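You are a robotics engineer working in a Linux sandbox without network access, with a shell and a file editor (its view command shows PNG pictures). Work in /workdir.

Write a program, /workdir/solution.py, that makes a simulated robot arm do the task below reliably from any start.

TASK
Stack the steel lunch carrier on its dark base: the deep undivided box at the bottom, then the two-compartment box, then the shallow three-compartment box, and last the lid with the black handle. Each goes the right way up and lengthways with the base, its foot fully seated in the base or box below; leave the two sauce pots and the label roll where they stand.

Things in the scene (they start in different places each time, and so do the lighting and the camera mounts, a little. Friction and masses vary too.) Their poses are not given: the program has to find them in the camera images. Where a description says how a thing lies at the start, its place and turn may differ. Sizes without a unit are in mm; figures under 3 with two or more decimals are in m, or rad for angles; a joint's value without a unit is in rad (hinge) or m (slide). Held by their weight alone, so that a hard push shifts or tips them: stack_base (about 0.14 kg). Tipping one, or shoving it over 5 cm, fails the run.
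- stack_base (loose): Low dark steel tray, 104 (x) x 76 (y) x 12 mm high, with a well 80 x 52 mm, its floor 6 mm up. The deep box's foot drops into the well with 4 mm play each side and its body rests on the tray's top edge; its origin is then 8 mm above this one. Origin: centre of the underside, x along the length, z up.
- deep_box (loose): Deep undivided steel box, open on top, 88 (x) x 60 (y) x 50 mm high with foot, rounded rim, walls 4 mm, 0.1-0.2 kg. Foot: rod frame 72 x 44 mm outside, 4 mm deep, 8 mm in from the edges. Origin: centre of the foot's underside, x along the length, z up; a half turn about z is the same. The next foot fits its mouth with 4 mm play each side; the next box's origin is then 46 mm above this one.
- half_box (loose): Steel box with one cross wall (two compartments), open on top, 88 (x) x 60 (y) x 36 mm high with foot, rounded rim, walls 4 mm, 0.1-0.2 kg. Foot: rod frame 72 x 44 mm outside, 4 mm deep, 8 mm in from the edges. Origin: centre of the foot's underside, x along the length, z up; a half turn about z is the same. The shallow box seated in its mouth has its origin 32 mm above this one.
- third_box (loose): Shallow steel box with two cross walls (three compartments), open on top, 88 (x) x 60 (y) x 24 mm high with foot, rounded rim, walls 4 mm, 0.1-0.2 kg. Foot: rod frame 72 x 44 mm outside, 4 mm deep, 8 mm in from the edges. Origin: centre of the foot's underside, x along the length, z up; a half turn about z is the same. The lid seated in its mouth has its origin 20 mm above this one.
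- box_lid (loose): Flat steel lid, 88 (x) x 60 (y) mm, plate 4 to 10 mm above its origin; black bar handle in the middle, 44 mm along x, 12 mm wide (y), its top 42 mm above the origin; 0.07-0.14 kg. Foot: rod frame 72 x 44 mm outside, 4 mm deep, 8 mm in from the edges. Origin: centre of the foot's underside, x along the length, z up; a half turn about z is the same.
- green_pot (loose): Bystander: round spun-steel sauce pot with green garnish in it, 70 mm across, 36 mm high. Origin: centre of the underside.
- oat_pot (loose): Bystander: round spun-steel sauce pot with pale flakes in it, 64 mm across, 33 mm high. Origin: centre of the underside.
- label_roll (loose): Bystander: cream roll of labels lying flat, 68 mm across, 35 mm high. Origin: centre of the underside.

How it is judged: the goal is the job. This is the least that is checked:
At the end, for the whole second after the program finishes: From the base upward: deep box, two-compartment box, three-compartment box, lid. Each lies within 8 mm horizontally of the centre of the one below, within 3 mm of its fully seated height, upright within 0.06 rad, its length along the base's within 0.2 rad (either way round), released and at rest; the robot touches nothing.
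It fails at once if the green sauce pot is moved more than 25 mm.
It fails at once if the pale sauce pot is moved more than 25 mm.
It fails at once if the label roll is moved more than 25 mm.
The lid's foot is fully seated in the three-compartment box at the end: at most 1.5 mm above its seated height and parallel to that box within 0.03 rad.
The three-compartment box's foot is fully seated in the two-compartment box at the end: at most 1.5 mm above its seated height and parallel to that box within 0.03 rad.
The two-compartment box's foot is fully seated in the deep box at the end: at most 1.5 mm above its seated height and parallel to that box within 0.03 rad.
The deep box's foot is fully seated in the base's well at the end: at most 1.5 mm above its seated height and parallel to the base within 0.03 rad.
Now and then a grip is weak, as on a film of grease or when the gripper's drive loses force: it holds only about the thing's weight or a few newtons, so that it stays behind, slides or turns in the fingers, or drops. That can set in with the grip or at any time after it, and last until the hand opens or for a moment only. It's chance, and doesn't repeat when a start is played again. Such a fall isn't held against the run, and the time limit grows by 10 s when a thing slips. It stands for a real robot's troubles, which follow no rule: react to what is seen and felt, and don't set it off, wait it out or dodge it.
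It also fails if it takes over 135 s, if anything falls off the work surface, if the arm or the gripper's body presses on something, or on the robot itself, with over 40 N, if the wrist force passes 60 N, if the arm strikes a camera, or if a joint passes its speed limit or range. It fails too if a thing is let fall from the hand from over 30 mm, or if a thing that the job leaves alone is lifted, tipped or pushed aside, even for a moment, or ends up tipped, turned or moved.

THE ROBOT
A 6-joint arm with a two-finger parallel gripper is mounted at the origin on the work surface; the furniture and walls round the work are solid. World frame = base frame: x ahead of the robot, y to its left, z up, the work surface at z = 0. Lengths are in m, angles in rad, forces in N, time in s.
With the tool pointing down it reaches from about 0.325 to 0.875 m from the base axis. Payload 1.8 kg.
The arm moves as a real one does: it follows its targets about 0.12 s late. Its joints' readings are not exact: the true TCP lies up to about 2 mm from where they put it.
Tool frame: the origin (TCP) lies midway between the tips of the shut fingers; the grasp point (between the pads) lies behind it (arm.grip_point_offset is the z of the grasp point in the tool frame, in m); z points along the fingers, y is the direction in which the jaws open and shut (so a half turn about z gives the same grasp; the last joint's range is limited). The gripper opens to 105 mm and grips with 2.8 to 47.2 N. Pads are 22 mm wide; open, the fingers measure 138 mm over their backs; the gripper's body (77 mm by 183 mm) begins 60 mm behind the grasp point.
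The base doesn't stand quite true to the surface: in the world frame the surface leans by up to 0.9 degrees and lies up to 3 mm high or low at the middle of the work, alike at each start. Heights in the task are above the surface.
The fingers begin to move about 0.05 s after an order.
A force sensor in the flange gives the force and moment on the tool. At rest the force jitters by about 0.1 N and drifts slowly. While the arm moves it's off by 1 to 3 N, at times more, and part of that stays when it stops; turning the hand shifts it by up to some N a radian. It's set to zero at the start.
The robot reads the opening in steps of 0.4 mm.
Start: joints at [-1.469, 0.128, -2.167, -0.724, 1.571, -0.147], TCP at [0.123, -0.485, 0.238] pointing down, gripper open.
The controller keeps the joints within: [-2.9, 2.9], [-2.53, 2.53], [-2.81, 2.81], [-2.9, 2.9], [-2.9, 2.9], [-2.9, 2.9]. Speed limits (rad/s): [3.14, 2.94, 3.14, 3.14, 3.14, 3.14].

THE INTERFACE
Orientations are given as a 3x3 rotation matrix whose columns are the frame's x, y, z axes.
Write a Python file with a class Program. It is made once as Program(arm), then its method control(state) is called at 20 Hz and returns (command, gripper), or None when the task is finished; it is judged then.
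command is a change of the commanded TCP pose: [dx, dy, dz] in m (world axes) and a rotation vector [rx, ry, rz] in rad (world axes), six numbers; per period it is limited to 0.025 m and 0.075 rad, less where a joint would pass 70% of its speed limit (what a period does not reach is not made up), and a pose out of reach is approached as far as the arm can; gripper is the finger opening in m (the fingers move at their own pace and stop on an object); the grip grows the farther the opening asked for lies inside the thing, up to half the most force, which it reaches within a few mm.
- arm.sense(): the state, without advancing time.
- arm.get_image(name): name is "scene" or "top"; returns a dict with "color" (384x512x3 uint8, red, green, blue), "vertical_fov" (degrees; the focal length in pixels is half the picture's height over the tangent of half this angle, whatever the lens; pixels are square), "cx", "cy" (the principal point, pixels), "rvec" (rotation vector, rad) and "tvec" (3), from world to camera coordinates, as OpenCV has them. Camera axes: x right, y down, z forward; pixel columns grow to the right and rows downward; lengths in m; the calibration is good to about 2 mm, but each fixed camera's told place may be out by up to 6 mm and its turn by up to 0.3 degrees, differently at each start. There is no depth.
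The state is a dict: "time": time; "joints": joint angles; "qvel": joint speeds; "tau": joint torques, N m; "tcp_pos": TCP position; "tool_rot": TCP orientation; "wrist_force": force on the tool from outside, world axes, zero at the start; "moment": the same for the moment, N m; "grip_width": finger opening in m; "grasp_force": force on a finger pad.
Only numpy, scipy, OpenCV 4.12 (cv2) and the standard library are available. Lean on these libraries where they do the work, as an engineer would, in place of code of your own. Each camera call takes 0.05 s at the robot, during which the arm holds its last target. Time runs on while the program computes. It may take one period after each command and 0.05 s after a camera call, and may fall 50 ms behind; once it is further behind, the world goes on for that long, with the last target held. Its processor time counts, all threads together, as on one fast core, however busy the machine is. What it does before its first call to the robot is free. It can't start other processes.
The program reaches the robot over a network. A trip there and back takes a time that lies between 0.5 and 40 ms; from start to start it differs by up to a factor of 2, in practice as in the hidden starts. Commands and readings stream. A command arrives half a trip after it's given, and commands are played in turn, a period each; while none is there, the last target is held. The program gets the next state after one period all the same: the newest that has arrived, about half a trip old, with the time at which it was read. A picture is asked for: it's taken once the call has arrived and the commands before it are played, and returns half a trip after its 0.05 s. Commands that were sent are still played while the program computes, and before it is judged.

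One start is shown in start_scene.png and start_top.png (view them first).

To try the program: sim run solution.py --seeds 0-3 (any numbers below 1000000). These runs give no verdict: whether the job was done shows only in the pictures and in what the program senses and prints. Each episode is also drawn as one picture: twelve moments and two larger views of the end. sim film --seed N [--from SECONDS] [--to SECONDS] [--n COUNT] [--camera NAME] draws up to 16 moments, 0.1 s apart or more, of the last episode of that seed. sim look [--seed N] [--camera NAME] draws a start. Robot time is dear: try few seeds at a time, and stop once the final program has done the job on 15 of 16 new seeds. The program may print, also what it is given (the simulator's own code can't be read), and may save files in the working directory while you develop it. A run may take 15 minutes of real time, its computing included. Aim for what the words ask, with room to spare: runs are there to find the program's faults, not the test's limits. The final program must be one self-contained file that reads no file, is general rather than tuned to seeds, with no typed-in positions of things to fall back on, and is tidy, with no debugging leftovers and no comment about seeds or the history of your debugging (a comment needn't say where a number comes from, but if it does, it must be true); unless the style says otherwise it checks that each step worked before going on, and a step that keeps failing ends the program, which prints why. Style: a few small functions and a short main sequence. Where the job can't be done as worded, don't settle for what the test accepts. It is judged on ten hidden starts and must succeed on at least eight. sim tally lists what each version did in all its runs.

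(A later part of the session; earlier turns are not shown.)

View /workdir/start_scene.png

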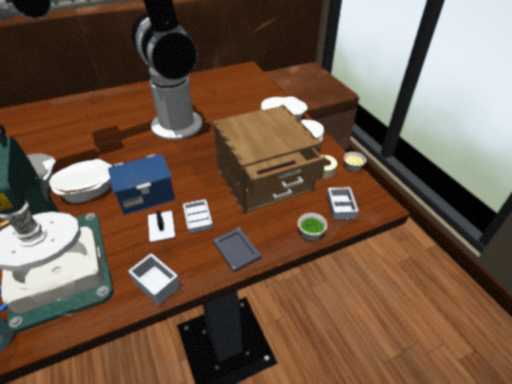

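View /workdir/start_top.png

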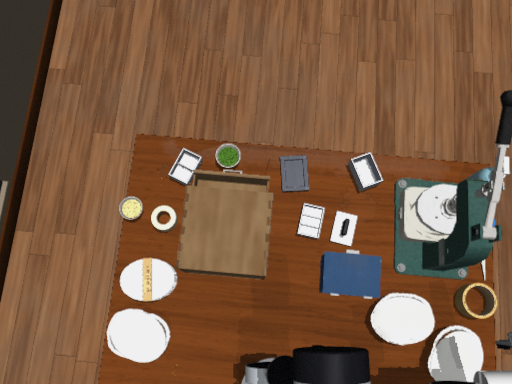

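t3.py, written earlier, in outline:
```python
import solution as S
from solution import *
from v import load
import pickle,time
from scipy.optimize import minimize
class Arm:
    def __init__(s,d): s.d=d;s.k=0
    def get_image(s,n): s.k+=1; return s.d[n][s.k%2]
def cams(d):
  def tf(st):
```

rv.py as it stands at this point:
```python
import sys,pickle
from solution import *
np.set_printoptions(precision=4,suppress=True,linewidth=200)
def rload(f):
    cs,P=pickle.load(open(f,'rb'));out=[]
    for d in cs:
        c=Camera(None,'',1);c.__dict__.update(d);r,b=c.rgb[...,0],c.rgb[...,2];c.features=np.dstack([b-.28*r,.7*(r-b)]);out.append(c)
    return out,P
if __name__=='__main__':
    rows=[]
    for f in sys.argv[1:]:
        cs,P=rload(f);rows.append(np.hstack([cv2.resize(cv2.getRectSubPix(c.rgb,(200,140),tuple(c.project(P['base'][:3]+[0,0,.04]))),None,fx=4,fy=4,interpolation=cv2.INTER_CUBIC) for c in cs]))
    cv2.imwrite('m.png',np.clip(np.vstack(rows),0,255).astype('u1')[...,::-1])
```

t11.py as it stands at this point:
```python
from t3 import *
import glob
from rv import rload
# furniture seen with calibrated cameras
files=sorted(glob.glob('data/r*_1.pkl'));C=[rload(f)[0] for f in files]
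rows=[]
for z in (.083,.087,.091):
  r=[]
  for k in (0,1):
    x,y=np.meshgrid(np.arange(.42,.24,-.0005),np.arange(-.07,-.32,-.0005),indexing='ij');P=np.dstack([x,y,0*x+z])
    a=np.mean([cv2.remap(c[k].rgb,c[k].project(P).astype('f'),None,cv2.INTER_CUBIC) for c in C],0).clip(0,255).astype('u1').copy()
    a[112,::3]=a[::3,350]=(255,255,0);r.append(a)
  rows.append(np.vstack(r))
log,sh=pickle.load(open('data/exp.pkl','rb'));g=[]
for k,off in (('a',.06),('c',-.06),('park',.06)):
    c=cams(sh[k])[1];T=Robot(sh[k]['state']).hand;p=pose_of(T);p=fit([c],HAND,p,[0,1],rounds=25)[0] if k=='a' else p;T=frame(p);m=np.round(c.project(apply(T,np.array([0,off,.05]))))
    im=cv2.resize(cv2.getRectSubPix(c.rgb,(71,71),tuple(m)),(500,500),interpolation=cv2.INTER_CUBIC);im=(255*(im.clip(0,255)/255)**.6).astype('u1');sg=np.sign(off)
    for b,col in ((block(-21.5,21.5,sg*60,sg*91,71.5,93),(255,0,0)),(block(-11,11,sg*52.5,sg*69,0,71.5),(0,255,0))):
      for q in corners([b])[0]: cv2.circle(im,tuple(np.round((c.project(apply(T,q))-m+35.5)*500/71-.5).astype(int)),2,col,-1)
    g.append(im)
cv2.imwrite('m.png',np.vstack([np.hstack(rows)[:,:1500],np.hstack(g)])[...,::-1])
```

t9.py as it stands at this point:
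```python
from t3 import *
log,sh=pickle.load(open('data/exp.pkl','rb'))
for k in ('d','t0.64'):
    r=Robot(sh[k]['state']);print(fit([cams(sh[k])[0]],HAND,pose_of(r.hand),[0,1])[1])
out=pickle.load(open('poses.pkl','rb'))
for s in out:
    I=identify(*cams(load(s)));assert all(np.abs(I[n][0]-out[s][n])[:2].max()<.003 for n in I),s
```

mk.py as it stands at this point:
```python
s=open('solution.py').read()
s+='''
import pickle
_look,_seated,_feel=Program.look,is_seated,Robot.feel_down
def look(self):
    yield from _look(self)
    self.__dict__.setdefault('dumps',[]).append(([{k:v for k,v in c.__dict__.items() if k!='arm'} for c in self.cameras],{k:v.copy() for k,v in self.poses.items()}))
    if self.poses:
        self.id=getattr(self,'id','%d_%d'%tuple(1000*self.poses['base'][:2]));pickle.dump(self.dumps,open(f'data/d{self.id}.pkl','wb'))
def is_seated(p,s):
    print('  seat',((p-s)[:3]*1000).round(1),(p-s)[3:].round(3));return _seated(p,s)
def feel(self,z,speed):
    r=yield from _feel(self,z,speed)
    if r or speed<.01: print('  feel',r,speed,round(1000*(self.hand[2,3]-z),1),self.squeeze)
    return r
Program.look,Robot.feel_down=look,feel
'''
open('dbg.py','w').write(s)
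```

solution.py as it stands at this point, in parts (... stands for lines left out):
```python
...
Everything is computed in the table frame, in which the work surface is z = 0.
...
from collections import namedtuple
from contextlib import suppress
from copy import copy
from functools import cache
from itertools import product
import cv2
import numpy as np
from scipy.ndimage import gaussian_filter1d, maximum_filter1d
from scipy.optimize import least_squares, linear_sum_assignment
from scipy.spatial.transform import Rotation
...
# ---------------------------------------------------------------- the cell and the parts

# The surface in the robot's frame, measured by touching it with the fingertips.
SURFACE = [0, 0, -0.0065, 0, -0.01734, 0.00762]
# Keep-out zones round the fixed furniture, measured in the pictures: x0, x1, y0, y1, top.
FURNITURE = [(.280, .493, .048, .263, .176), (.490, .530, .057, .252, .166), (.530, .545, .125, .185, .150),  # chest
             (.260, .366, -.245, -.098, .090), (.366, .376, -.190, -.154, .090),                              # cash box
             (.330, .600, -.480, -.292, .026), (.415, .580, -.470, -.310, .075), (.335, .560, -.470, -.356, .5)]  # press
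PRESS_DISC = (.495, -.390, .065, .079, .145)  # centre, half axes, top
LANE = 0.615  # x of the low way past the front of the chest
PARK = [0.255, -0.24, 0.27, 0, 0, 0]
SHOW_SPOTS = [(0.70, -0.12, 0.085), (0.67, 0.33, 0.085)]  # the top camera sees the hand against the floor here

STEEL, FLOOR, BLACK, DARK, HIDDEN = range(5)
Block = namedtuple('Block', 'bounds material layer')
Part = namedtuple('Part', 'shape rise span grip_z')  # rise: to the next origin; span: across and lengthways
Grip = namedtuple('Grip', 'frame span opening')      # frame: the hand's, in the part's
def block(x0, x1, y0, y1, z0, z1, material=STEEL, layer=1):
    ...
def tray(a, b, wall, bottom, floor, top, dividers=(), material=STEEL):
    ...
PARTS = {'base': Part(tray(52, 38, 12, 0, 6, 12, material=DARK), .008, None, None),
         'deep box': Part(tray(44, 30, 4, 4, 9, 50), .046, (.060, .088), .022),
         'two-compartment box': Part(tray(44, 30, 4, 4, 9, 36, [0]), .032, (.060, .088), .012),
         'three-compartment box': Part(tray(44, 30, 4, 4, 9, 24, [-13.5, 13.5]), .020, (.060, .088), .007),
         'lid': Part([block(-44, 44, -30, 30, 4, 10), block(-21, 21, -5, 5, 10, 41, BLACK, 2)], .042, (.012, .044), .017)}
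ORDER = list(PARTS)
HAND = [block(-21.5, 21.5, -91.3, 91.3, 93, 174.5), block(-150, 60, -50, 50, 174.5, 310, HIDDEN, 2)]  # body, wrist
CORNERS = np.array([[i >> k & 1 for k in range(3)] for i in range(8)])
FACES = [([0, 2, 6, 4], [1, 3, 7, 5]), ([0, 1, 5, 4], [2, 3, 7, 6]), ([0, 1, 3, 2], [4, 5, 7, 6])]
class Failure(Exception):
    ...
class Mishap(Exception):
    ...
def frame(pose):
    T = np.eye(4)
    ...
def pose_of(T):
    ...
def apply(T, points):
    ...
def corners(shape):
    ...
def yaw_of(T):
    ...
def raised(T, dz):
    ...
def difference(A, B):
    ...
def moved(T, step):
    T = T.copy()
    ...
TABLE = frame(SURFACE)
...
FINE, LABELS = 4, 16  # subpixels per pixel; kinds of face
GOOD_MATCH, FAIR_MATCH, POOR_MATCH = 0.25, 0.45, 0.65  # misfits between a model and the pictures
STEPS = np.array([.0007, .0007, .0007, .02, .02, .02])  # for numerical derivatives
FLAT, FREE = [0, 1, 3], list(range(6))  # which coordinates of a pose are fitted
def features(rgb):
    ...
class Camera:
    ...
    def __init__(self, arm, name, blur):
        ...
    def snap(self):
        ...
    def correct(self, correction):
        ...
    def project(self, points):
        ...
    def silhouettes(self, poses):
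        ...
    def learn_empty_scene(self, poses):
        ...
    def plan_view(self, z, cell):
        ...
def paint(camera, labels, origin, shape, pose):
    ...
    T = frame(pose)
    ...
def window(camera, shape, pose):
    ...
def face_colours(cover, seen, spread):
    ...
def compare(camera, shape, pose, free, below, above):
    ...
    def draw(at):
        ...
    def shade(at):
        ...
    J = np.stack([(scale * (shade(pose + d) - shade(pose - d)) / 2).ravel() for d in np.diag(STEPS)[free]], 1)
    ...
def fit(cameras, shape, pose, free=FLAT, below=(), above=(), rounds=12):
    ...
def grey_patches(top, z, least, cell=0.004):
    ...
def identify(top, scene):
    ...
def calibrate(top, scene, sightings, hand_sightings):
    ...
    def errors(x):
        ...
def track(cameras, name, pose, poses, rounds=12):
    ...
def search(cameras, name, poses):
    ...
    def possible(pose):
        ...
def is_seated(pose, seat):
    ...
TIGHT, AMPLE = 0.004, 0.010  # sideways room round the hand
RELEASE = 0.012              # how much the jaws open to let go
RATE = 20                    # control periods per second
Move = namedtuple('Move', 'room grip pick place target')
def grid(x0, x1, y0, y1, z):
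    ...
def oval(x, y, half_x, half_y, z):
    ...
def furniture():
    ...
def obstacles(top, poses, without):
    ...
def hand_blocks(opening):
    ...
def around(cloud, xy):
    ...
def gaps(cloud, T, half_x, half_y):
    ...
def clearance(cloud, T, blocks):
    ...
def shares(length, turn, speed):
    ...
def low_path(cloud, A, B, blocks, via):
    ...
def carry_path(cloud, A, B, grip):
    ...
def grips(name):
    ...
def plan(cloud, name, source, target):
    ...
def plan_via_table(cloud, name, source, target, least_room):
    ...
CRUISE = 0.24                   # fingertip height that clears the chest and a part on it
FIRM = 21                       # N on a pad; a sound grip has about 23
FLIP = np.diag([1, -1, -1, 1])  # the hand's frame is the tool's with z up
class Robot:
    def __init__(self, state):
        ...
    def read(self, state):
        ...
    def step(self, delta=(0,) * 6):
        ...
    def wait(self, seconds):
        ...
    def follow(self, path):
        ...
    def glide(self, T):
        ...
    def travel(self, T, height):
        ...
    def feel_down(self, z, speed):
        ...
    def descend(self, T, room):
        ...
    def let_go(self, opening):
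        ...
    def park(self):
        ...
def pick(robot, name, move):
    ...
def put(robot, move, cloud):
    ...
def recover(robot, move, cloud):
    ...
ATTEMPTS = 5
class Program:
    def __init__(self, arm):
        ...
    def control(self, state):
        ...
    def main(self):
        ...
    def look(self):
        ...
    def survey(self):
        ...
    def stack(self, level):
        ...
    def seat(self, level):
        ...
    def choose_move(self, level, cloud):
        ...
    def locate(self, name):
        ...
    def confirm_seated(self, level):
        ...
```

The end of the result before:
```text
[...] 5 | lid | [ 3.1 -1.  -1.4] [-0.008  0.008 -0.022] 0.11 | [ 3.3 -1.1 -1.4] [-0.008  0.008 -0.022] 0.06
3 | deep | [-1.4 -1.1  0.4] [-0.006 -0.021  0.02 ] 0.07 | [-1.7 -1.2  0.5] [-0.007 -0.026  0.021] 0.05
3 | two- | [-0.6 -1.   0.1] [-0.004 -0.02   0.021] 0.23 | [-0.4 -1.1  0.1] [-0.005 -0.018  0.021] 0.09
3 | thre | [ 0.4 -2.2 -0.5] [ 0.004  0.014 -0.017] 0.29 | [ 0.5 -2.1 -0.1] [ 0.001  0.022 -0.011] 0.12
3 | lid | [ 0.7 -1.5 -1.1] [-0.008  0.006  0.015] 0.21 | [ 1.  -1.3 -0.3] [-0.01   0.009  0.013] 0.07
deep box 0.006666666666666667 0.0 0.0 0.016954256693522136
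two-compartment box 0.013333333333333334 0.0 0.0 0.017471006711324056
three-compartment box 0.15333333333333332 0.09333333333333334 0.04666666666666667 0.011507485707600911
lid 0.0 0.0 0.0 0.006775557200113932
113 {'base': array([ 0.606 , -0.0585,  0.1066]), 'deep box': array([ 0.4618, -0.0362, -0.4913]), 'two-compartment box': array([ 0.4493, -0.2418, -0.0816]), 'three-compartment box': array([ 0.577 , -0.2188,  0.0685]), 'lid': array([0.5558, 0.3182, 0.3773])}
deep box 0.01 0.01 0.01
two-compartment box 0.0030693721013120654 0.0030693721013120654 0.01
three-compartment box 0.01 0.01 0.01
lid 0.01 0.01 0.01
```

```bash
cd /workdir; cat > t11.py <<'E'
from t3 import *
import glob
from rv import rload
files=sorted(glob.glob('data/r*_1.pkl'));C=[rload(f)[0] for f in files];F=furniture()
rows=[]
for z in (0,.026,.075,.143):
  r=[]
  for k in (0,1):
    x,y=np.meshgrid(np.arange(.62,.31,-.0005),np.arange(-.26,-.48,-.0005),indexing='ij');P=np.dstack([x,y,0*x+z])
    a=np.median([cv2.remap(c[k].rgb,c[k].project(P).astype('f'),None,cv2.INTER_CUBIC) for c in C],0).clip(0,255).astype('u1').copy()
    a[::4,80]=(255,255,0)
    for p in F[np.abs(F[:,2]-z)<.004]: cv2.circle(a,(int((-.26-p[1])*2000),int((.62-p[0])*2000)),1,(255,0,0),-1)
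    r.append(a)
  rows.append(np.vstack(r))
cv2.imwrite('m.png',np.hstack(rows)[...,::-1])
E
python3 t11.py
```

View /workdir/m.png

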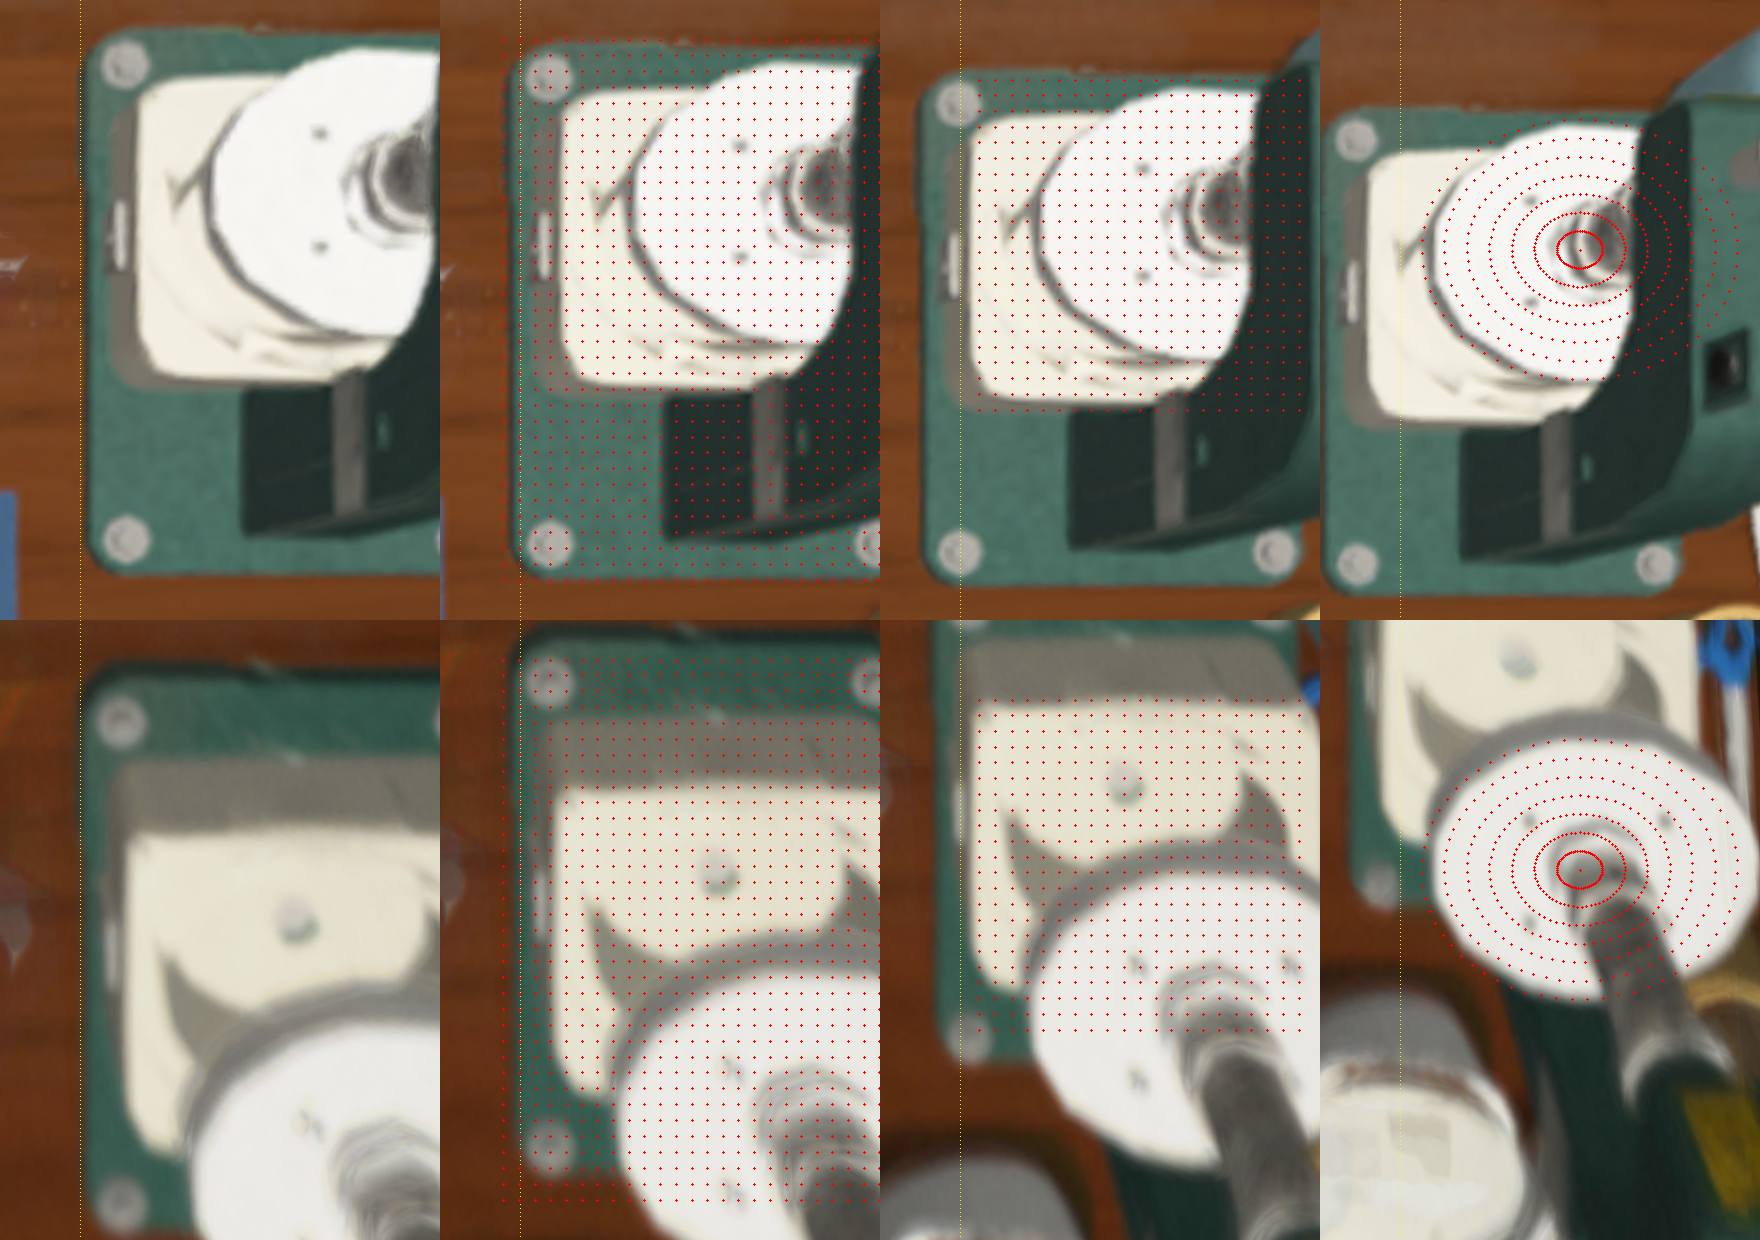

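```bash
cd /workdir; sed -i 's/(.330, .600, -.480, -.292, .026), (.415, .580, -.470, -.310, .075)/(.330, .602, -.480, -.300, .018), (.418, .584, -.470, -.303, .074)/; s/^PRESS_DISC = (.495, -.390, .065, .079, .145)/PRESS_DISC = (.494, -.397, .066, .082, .145)/' solution.py; OMP_NUM_THREADS=1 python3 t12.py | tail -4; python3 t9.py; python3 mk.py; sim run dbg.py --seeds 110;  sim run dbg.py --seeds 113
```

```text
deep box 0.0 0.0 0.0 0.016586324373881023
two-compartment box 0.006666666666666667 0.0 0.0 0.016356000900268553
three-compartment box 0.10666666666666667 0.04 0.006666666666666667 0.010869372685750325
lid 0.0 0.0 0.0 0.00585153579711914
0.22290618438147855
0.27746858716538236
seed 110: ran (72.73 s, 2.58 s of it while the program computed)
  peaks (forces smoothed over 0.04 s; joint_speed as a share of its limit): {'wrist_N': 6.49, 'joint_speed': 0.58}
  printed:
      feel True 0.006 3.4 23.572963178157806
      seat [-0.3  0.6  1.1] [-0.017  0.006  0.005]
    The deep box is seated, 0.4 mm off centre.
      feel True 0.006 3.8 23.572360575199127
      seat [-1.   0.7 -0.1] [-0.011  0.024  0.018]
    The two-compartment box is seated, 0.7 mm off centre.
      feel True 0.006 5.5 23.60011814162135
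      seat [-0.8  0.5 -0.8] [-0.028  0.035  0.008]
    The three-compartment box is seated, 1.0 mm off centre.
      feel True 0.006 5.4 23.610635697841644
      seat [-0.3  0.8 -0.8] [-0.016  0.012  0.058]
    The lid is seated, 0.3 mm off centre.
    The carrier is stacked.
seed 110 drawn, picture: /workdir/pics/film_99_110.png
1 run
seed 113: ran (67.79 s, 2.65 s of it while the program computed)
  peaks (forces smoothed over 0.04 s; joint_speed as a share of its limit): {'wrist_N': 6.42, 'joint_speed': 0.53}
  printed:
      feel True 0.006 3.6 23.597321212291718
      seat [-0.1 -0.9  0.3] [-0.004  0.014 -0.013]
    The deep box is seated, 0.5 mm off centre.
      feel True 0.006 4.8 23.592879474163055
      seat [ 0.1 -0.7  0.2] [ 0.     0.015 -0.004]
    The two-compartment box is seated, 0.8 mm off centre.
      feel True 0.006 4.9 23.595648603513837
      seat [0.5 0.1 0.2] [-0.002  0.014  0.003]
    The three-compartment box is seated, 0.7 mm off centre.
      feel True 0.006 4.4 23.57896327972412
      seat [ 0.2 -0.4 -0.9] [-0.007  0.019  0.01 ]
    The lid is seated, 0.6 mm off centre.
    The carrier is stacked.
seed 113 drawn, picture: /workdir/pics/film_100_113.png
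1 run
```

```bash
cd /workdir; sim run solution.py --seeds 200-207 | grep -v drawn; sim run solution.py --seeds 208-215 | grep -v drawn
```

```text
seed 200: ran (65.46 s, 1.93 s of it while the program computed)
  peaks (forces smoothed over 0.04 s; joint_speed as a share of its limit): {'wrist_N': 7.05, 'joint_speed': 0.59}
  printed:
    The deep box is seated, 1.2 mm off centre.
    The two-compartment box is seated, 1.2 mm off centre.
    The three-compartment box is seated, 1.3 mm off centre.
    The lid is seated, 1.3 mm off centre.
    The carrier is stacked.
seed 201: ran (69.9 s, 3.08 s of it while the program computed)
  peaks (forces smoothed over 0.04 s; joint_speed as a share of its limit): {'wrist_N': 9.44, 'joint_speed': 0.6}
  printed:
    The deep box is seated, 0.4 mm off centre.
    The two-compartment box is seated, 1.3 mm off centre.
    The three-compartment box is seated, 1.1 mm off centre.
    The lid is seated, 1.2 mm off centre.
    The carrier is stacked.
seed 202: ran (78.27 s, 2.56 s of it while the program computed)
  peaks (forces smoothed over 0.04 s; joint_speed as a share of its limit): {'wrist_N': 6.36, 'joint_speed': 0.59}
  printed:
    The deep box is seated, 1.5 mm off centre.
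    The two-compartment box is seated, 1.5 mm off centre.
    The three-compartment box: the grip is weak.
    The three-compartment box is not seated yet.
    The three-compartment box is seated, 1.0 mm off centre.
    The lid is seated, 1.9 mm off centre.
    The carrier is stacked.
seed 203: ran (66.51 s, 3.26 s of it while the program computed)
  peaks (forces smoothed over 0.04 s; joint_speed as a share of its limit): {'wrist_N': 6.05, 'joint_speed': 0.58}
  printed:
    The deep box is seated, 1.8 mm off centre.
    The two-compartment box is seated, 1.0 mm off centre.
    The three-compartment box is seated, 0.6 mm off centre.
    The lid is seated, 2.8 mm off centre.
    The carrier is stacked.
seed 204: ran (80.96 s, 7.3 s of it while the program computed)
  peaks (forces smoothed over 0.04 s; joint_speed as a share of its limit): {'wrist_N': 5.96, 'joint_speed': 0.51}
  printed:
    The deep box is seated, 2.4 mm off centre.
    The two-compartment box is seated, 2.5 mm off centre.
    The three-compartment box: the grip is weak.
    The three-compartment box is not seated yet.
    The three-compartment box is seated, 1.9 mm off centre.
    The lid is seated, 2.5 mm off centre.
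    The carrier is stacked.
seed 205: ran (66.41 s, 2.95 s of it while the program computed)
  peaks (forces smoothed over 0.04 s; joint_speed as a share of its limit): {'wrist_N': 7.02, 'joint_speed': 0.5}
  printed:
    The deep box is seated, 1.8 mm off centre.
    The two-compartment box is seated, 0.7 mm off centre.
    The three-compartment box is seated, 1.6 mm off centre.
    The lid is seated, 0.8 mm off centre.
    The carrier is stacked.
seed 206: ran (77.78 s, 2.44 s of it while the program computed)
  peaks (forces smoothed over 0.04 s; joint_speed as a share of its limit): {'wrist_N': 5.82, 'joint_speed': 0.48}
  printed:
    The deep box is seated, 2.0 mm off centre.
    The two-compartment box is seated, 1.3 mm off centre.
    The three-compartment box is seated, 2.4 mm off centre.
    The lid is seated, 2.8 mm off centre.
    The carrier is stacked.
seed 207: ran (66.05 s, 2.76 s of it while the program computed)
  peaks (forces smoothed over 0.04 s; joint_speed as a share of its limit): {'wrist_N': 7.38, 'joint_speed': 0.59}
  printed:
    The deep box is seated, 2.0 mm off centre.
    The two-compartment box is seated, 1.7 mm off centre.
    The three-compartment box is seated, 1.7 mm off centre.
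    The lid is seated, 1.4 mm off centre.
    The carrier is stacked.
8 run
seed 208: ran (65.17 s, 2.52 s of it while the program computed)
  peaks (forces smoothed over 0.04 s; joint_speed as a share of its limit): {'wrist_N': 6.83, 'joint_speed': 0.59}
  printed:
    The deep box is seated, 1.8 mm off centre.
    The two-compartment box is seated, 0.9 mm off centre.
    The three-compartment box is seated, 1.4 mm off centre.
    The lid is seated, 1.4 mm off centre.
    The carrier is stacked.
seed 209: ran (96.62 s, 2.47 s of it while the program computed)
  peaks (forces smoothed over 0.04 s; joint_speed as a share of its limit): {'wrist_N': 4.99, 'joint_speed': 0.48}
  printed:
    The deep box is seated, 1.3 mm off centre.
    The two-compartment box is seated, 2.1 mm off centre.
    The three-compartment box is seated, 1.0 mm off centre.
    The lid: the grip is weak.
    The lid is not seated yet.
    The lid is seated, 1.8 mm off centre.
    The carrier is stacked.
seed 210: ran (75.7 s, 2.33 s of it while the program computed)
  peaks (forces smoothed over 0.04 s; joint_speed as a share of its limit): {'wrist_N': 7.07, 'joint_speed': 0.58}
  printed:
    The deep box is seated, 2.0 mm off centre.
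    The two-compartment box is seated, 1.3 mm off centre.
    The three-compartment box is seated, 1.5 mm off centre.
    The lid is seated, 1.2 mm off centre.
    The carrier is stacked.
seed 211: ran (67.36 s, 2.06 s of it while the program computed)
  peaks (forces smoothed over 0.04 s; joint_speed as a share of its limit): {'wrist_N': 6.12, 'joint_speed': 0.49}
  printed:
    The deep box is seated, 1.9 mm off centre.
    The two-compartment box is seated, 1.2 mm off centre.
    The three-compartment box is seated, 0.6 mm off centre.
    The lid is seated, 0.7 mm off centre.
    The carrier is stacked.
seed 212: ran (79.13 s, 3.65 s of it while the program computed)
  peaks (forces smoothed over 0.04 s; joint_speed as a share of its limit): {'wrist_N': 7.29, 'joint_speed': 0.6}
  printed:
    The deep box is seated, 1.4 mm off centre.
    The two-compartment box is seated, 0.7 mm off centre.
    The three-compartment box is seated, 1.3 mm off centre.
    The lid: it slipped out of the fingers.
    The lid is not seated yet.
    The lid is seated, 0.8 mm off centre.
    The carrier is stacked.
seed 213: ran (71.25 s, 2.53 s of it while the program computed)
  peaks (forces smoothed over 0.04 s; joint_speed as a share of its limit): {'wrist_N': 8.92, 'joint_speed': 0.6}
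  printed:
    The deep box is seated, 0.6 mm off centre.
    The two-compartment box is seated, 1.4 mm off centre.
    The three-compartment box is seated, 1.3 mm off centre.
    The lid is seated, 0.7 mm off centre.
    The carrier is stacked.
seed 214: ran (65.76 s, 2.38 s of it while the program computed)
  peaks (forces smoothed over 0.04 s; joint_speed as a share of its limit): {'wrist_N': 6.61, 'joint_speed': 0.5}
  printed:
    The deep box is seated, 1.0 mm off centre.
    The two-compartment box is seated, 1.8 mm off centre.
    The three-compartment box is seated, 1.1 mm off centre.
    The lid is seated, 1.5 mm off centre.
    The carrier is stacked.
seed 215: ran (67.47 s, 2.52 s of it while the program computed)
  peaks (forces smoothed over 0.04 s; joint_speed as a share of its limit): {'wrist_N': 6.44, 'joint_speed': 0.53}
  printed:
    The deep box is seated, 1.6 mm off centre.
    The two-compartment box is seated, 1.6 mm off centre.
    The three-compartment box is seated, 2.0 mm off centre.
    The lid is seated, 1.4 mm off centre.
    The carrier is stacked.
8 run
```

```bash
cd /workdir; python3 - <<'E'
import cv2,glob,numpy as np
a=[]
for s in range(200,216):
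    im=cv2.imread(glob.glob(f'pics/film_*_{s}.png')[0])[675:,600:][150:370,90:500]
    im=cv2.resize(im,None,fx=1.25,fy=1.25,interpolation=cv2.INTER_CUBIC);cv2.putText(im,str(s),(5,20),0,.7,(0,255,255),2);a.append(im)
cv2.imwrite('m.png',np.vstack([np.hstack(a[i*4:i*4+4]) for i in range(4)]))
E
cp pics/film_*_212.png m2.png; sim film --seed 204 --from 38 --to 58 --n 16; sim tally | tail -8; grep -n "DBG\|pickle\|open(\|seed" solution.py; wc -l solution.py
```

View /workdir/m.png

View /workdir/m2.png

```text
picture: /workdir/pics/part_3_204.png
version 6, dbg.py: 1 runs, on seeds 0; peak wrist force 8 N, highest fall 0 mm, largest shift of a thing to be left alone 0 mm
version 7, dbg.py: 4 runs, on seeds 2-5; peak wrist force 65 N, highest fall 0 mm, largest shift of a thing to be left alone 0 mm
version 8, dbg.py: 4 runs, on seeds 4,30,49-50; peak wrist force 8 N, highest fall 0 mm, largest shift of a thing to be left alone 0 mm
version 9, inj.py: 1 runs, on seeds 13; peak wrist force 6 N, highest fall 0 mm, largest shift of a thing to be left alone 0 mm
version 10, solution.py: 16 runs, on seeds 100-115; peak wrist force 28 N, highest fall 1 mm, largest shift of a thing to be left alone 0 mm
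version 11, dbg.py: 1 runs, on seeds 110; peak wrist force 6 N, highest fall 0 mm, largest shift of a thing to be left alone 0 mm
version 12, dbg.py: 2 runs, on seeds 110,113; peak wrist force 6 N, highest fall 0 mm, largest shift of a thing to be left alone 0 mm
version 13, solution.py as it stands: 16 runs, on seeds 200-215; peak wrist force 9 N, highest fall 41 mm, largest shift of a thing to be left alone 0 mm
708 solution.py
```

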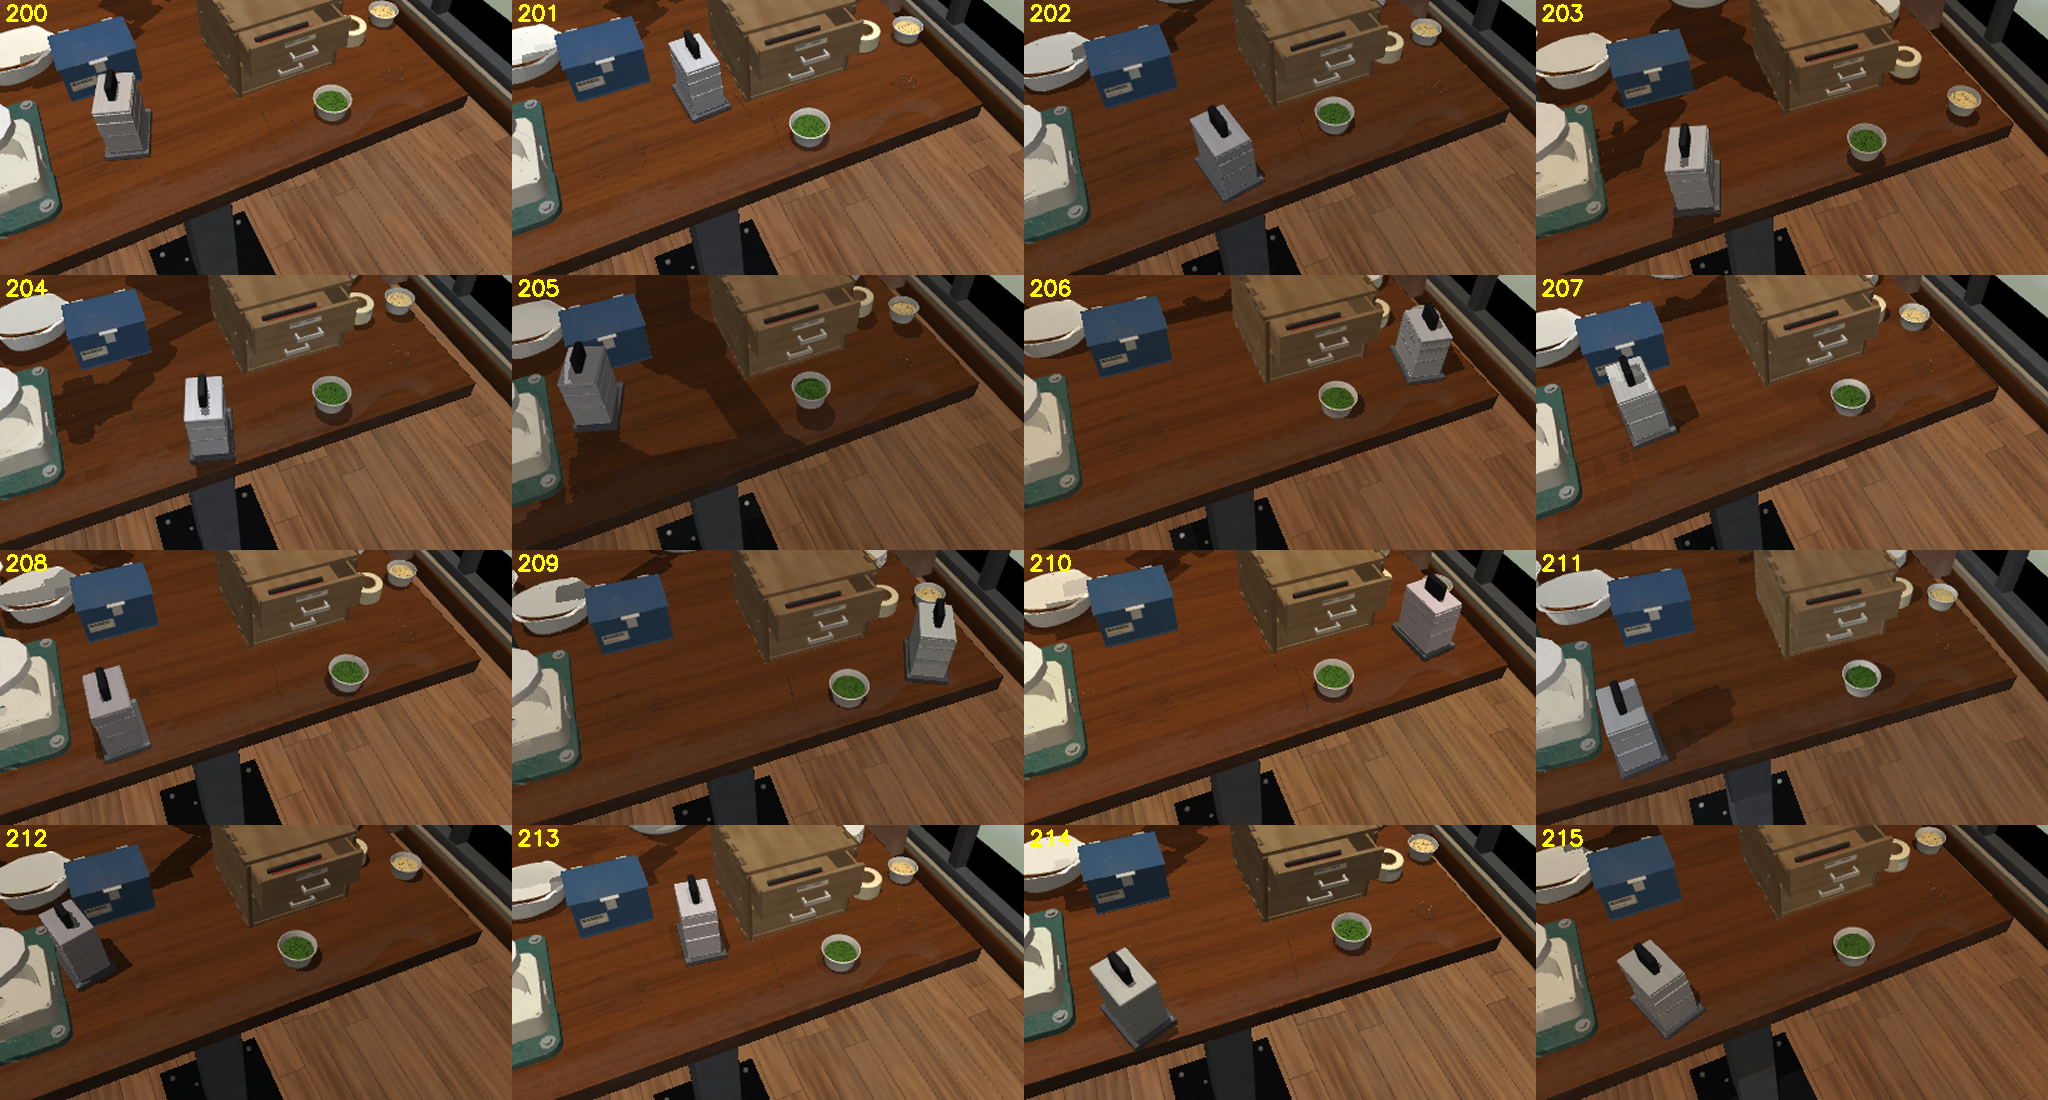

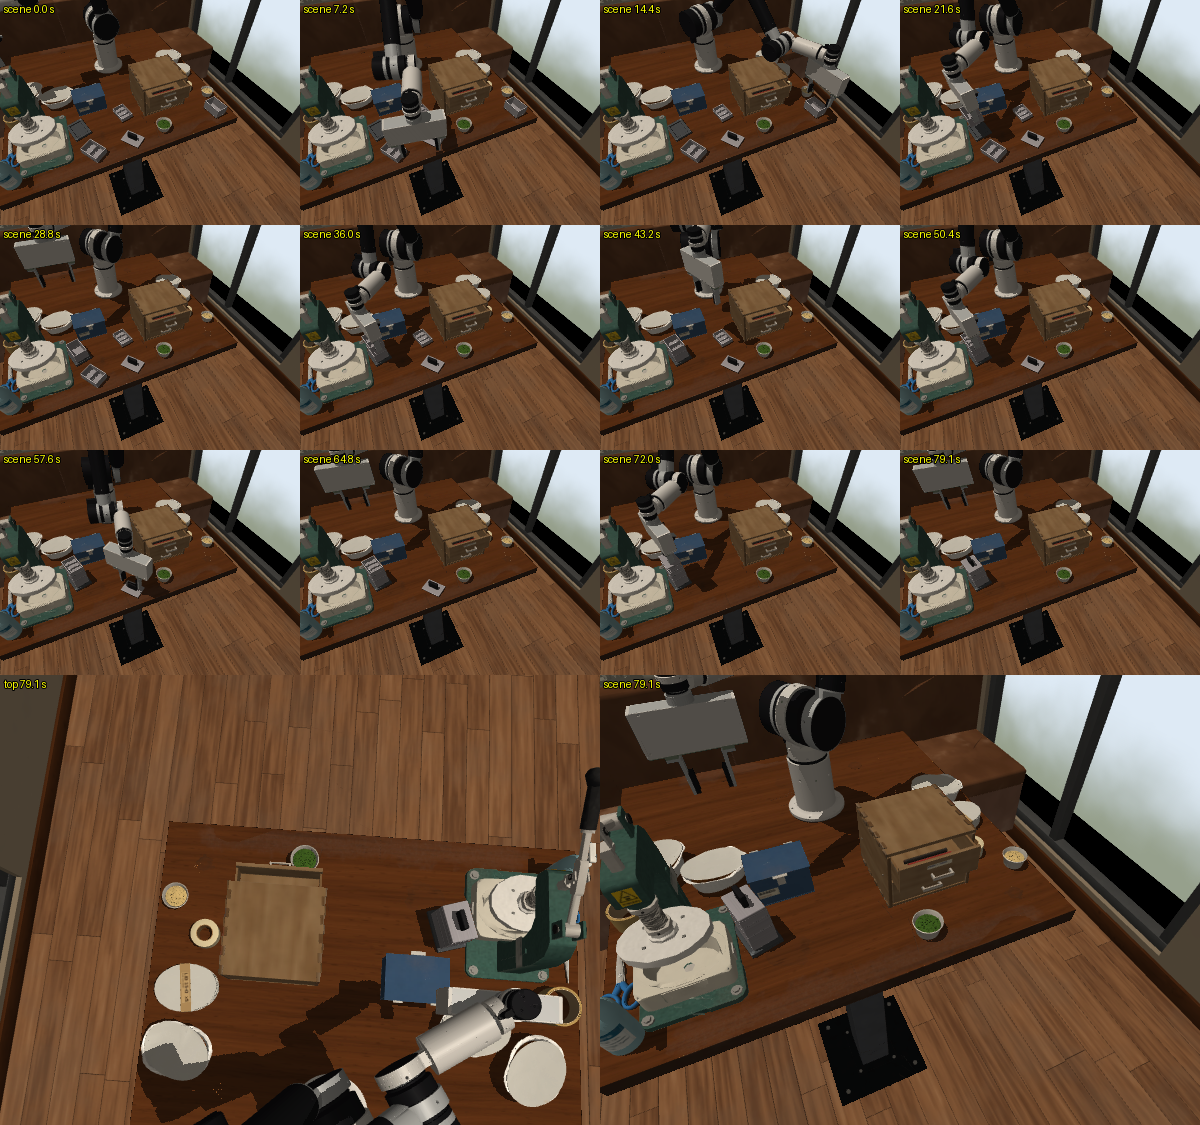

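View /workdir/pics/part_3_204.png

```bash
cd /workdir; sim film --seed 212 --from 57.5 --to 62 --n 16; cp pics/part_4_212.png m.png
```

View /workdir/m.png

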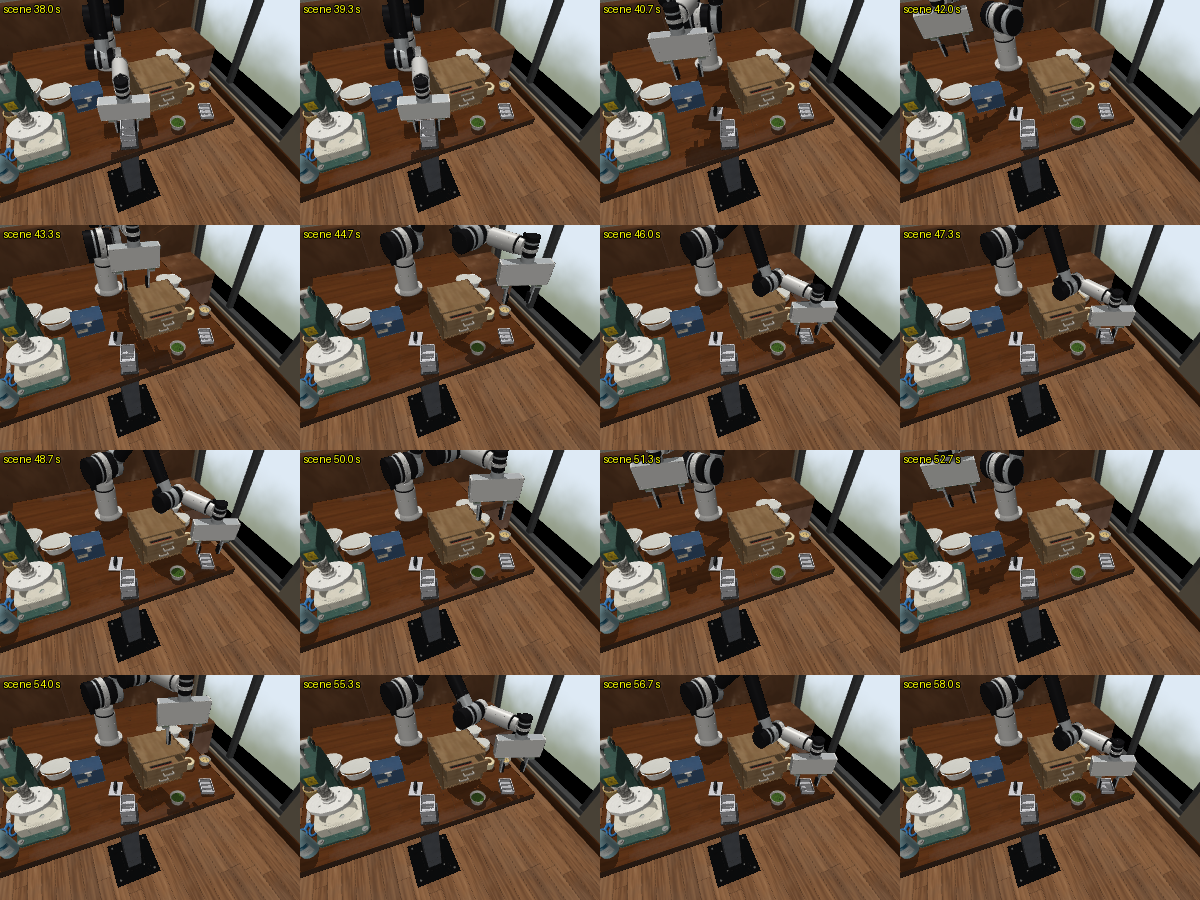

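```text
picture: /workdir/pics/part_4_212.png
```

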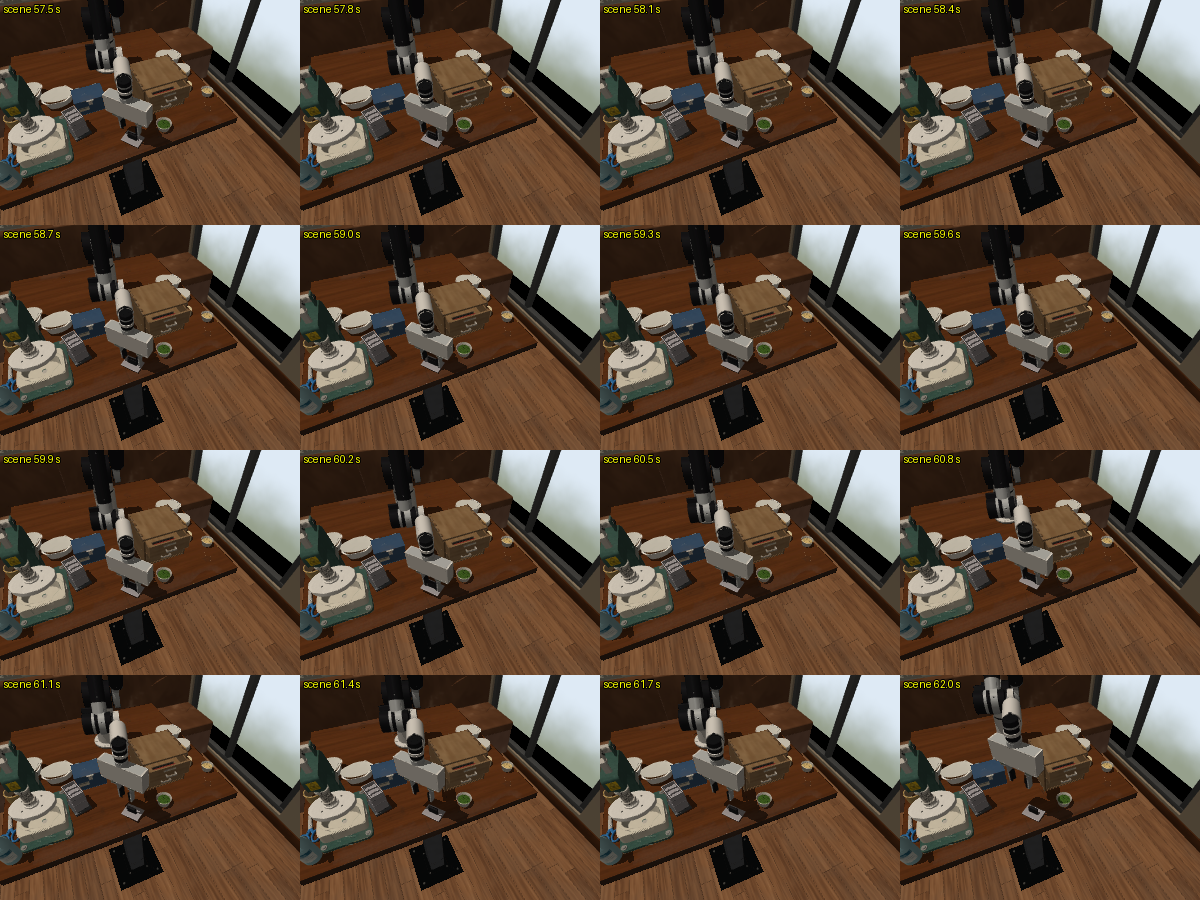

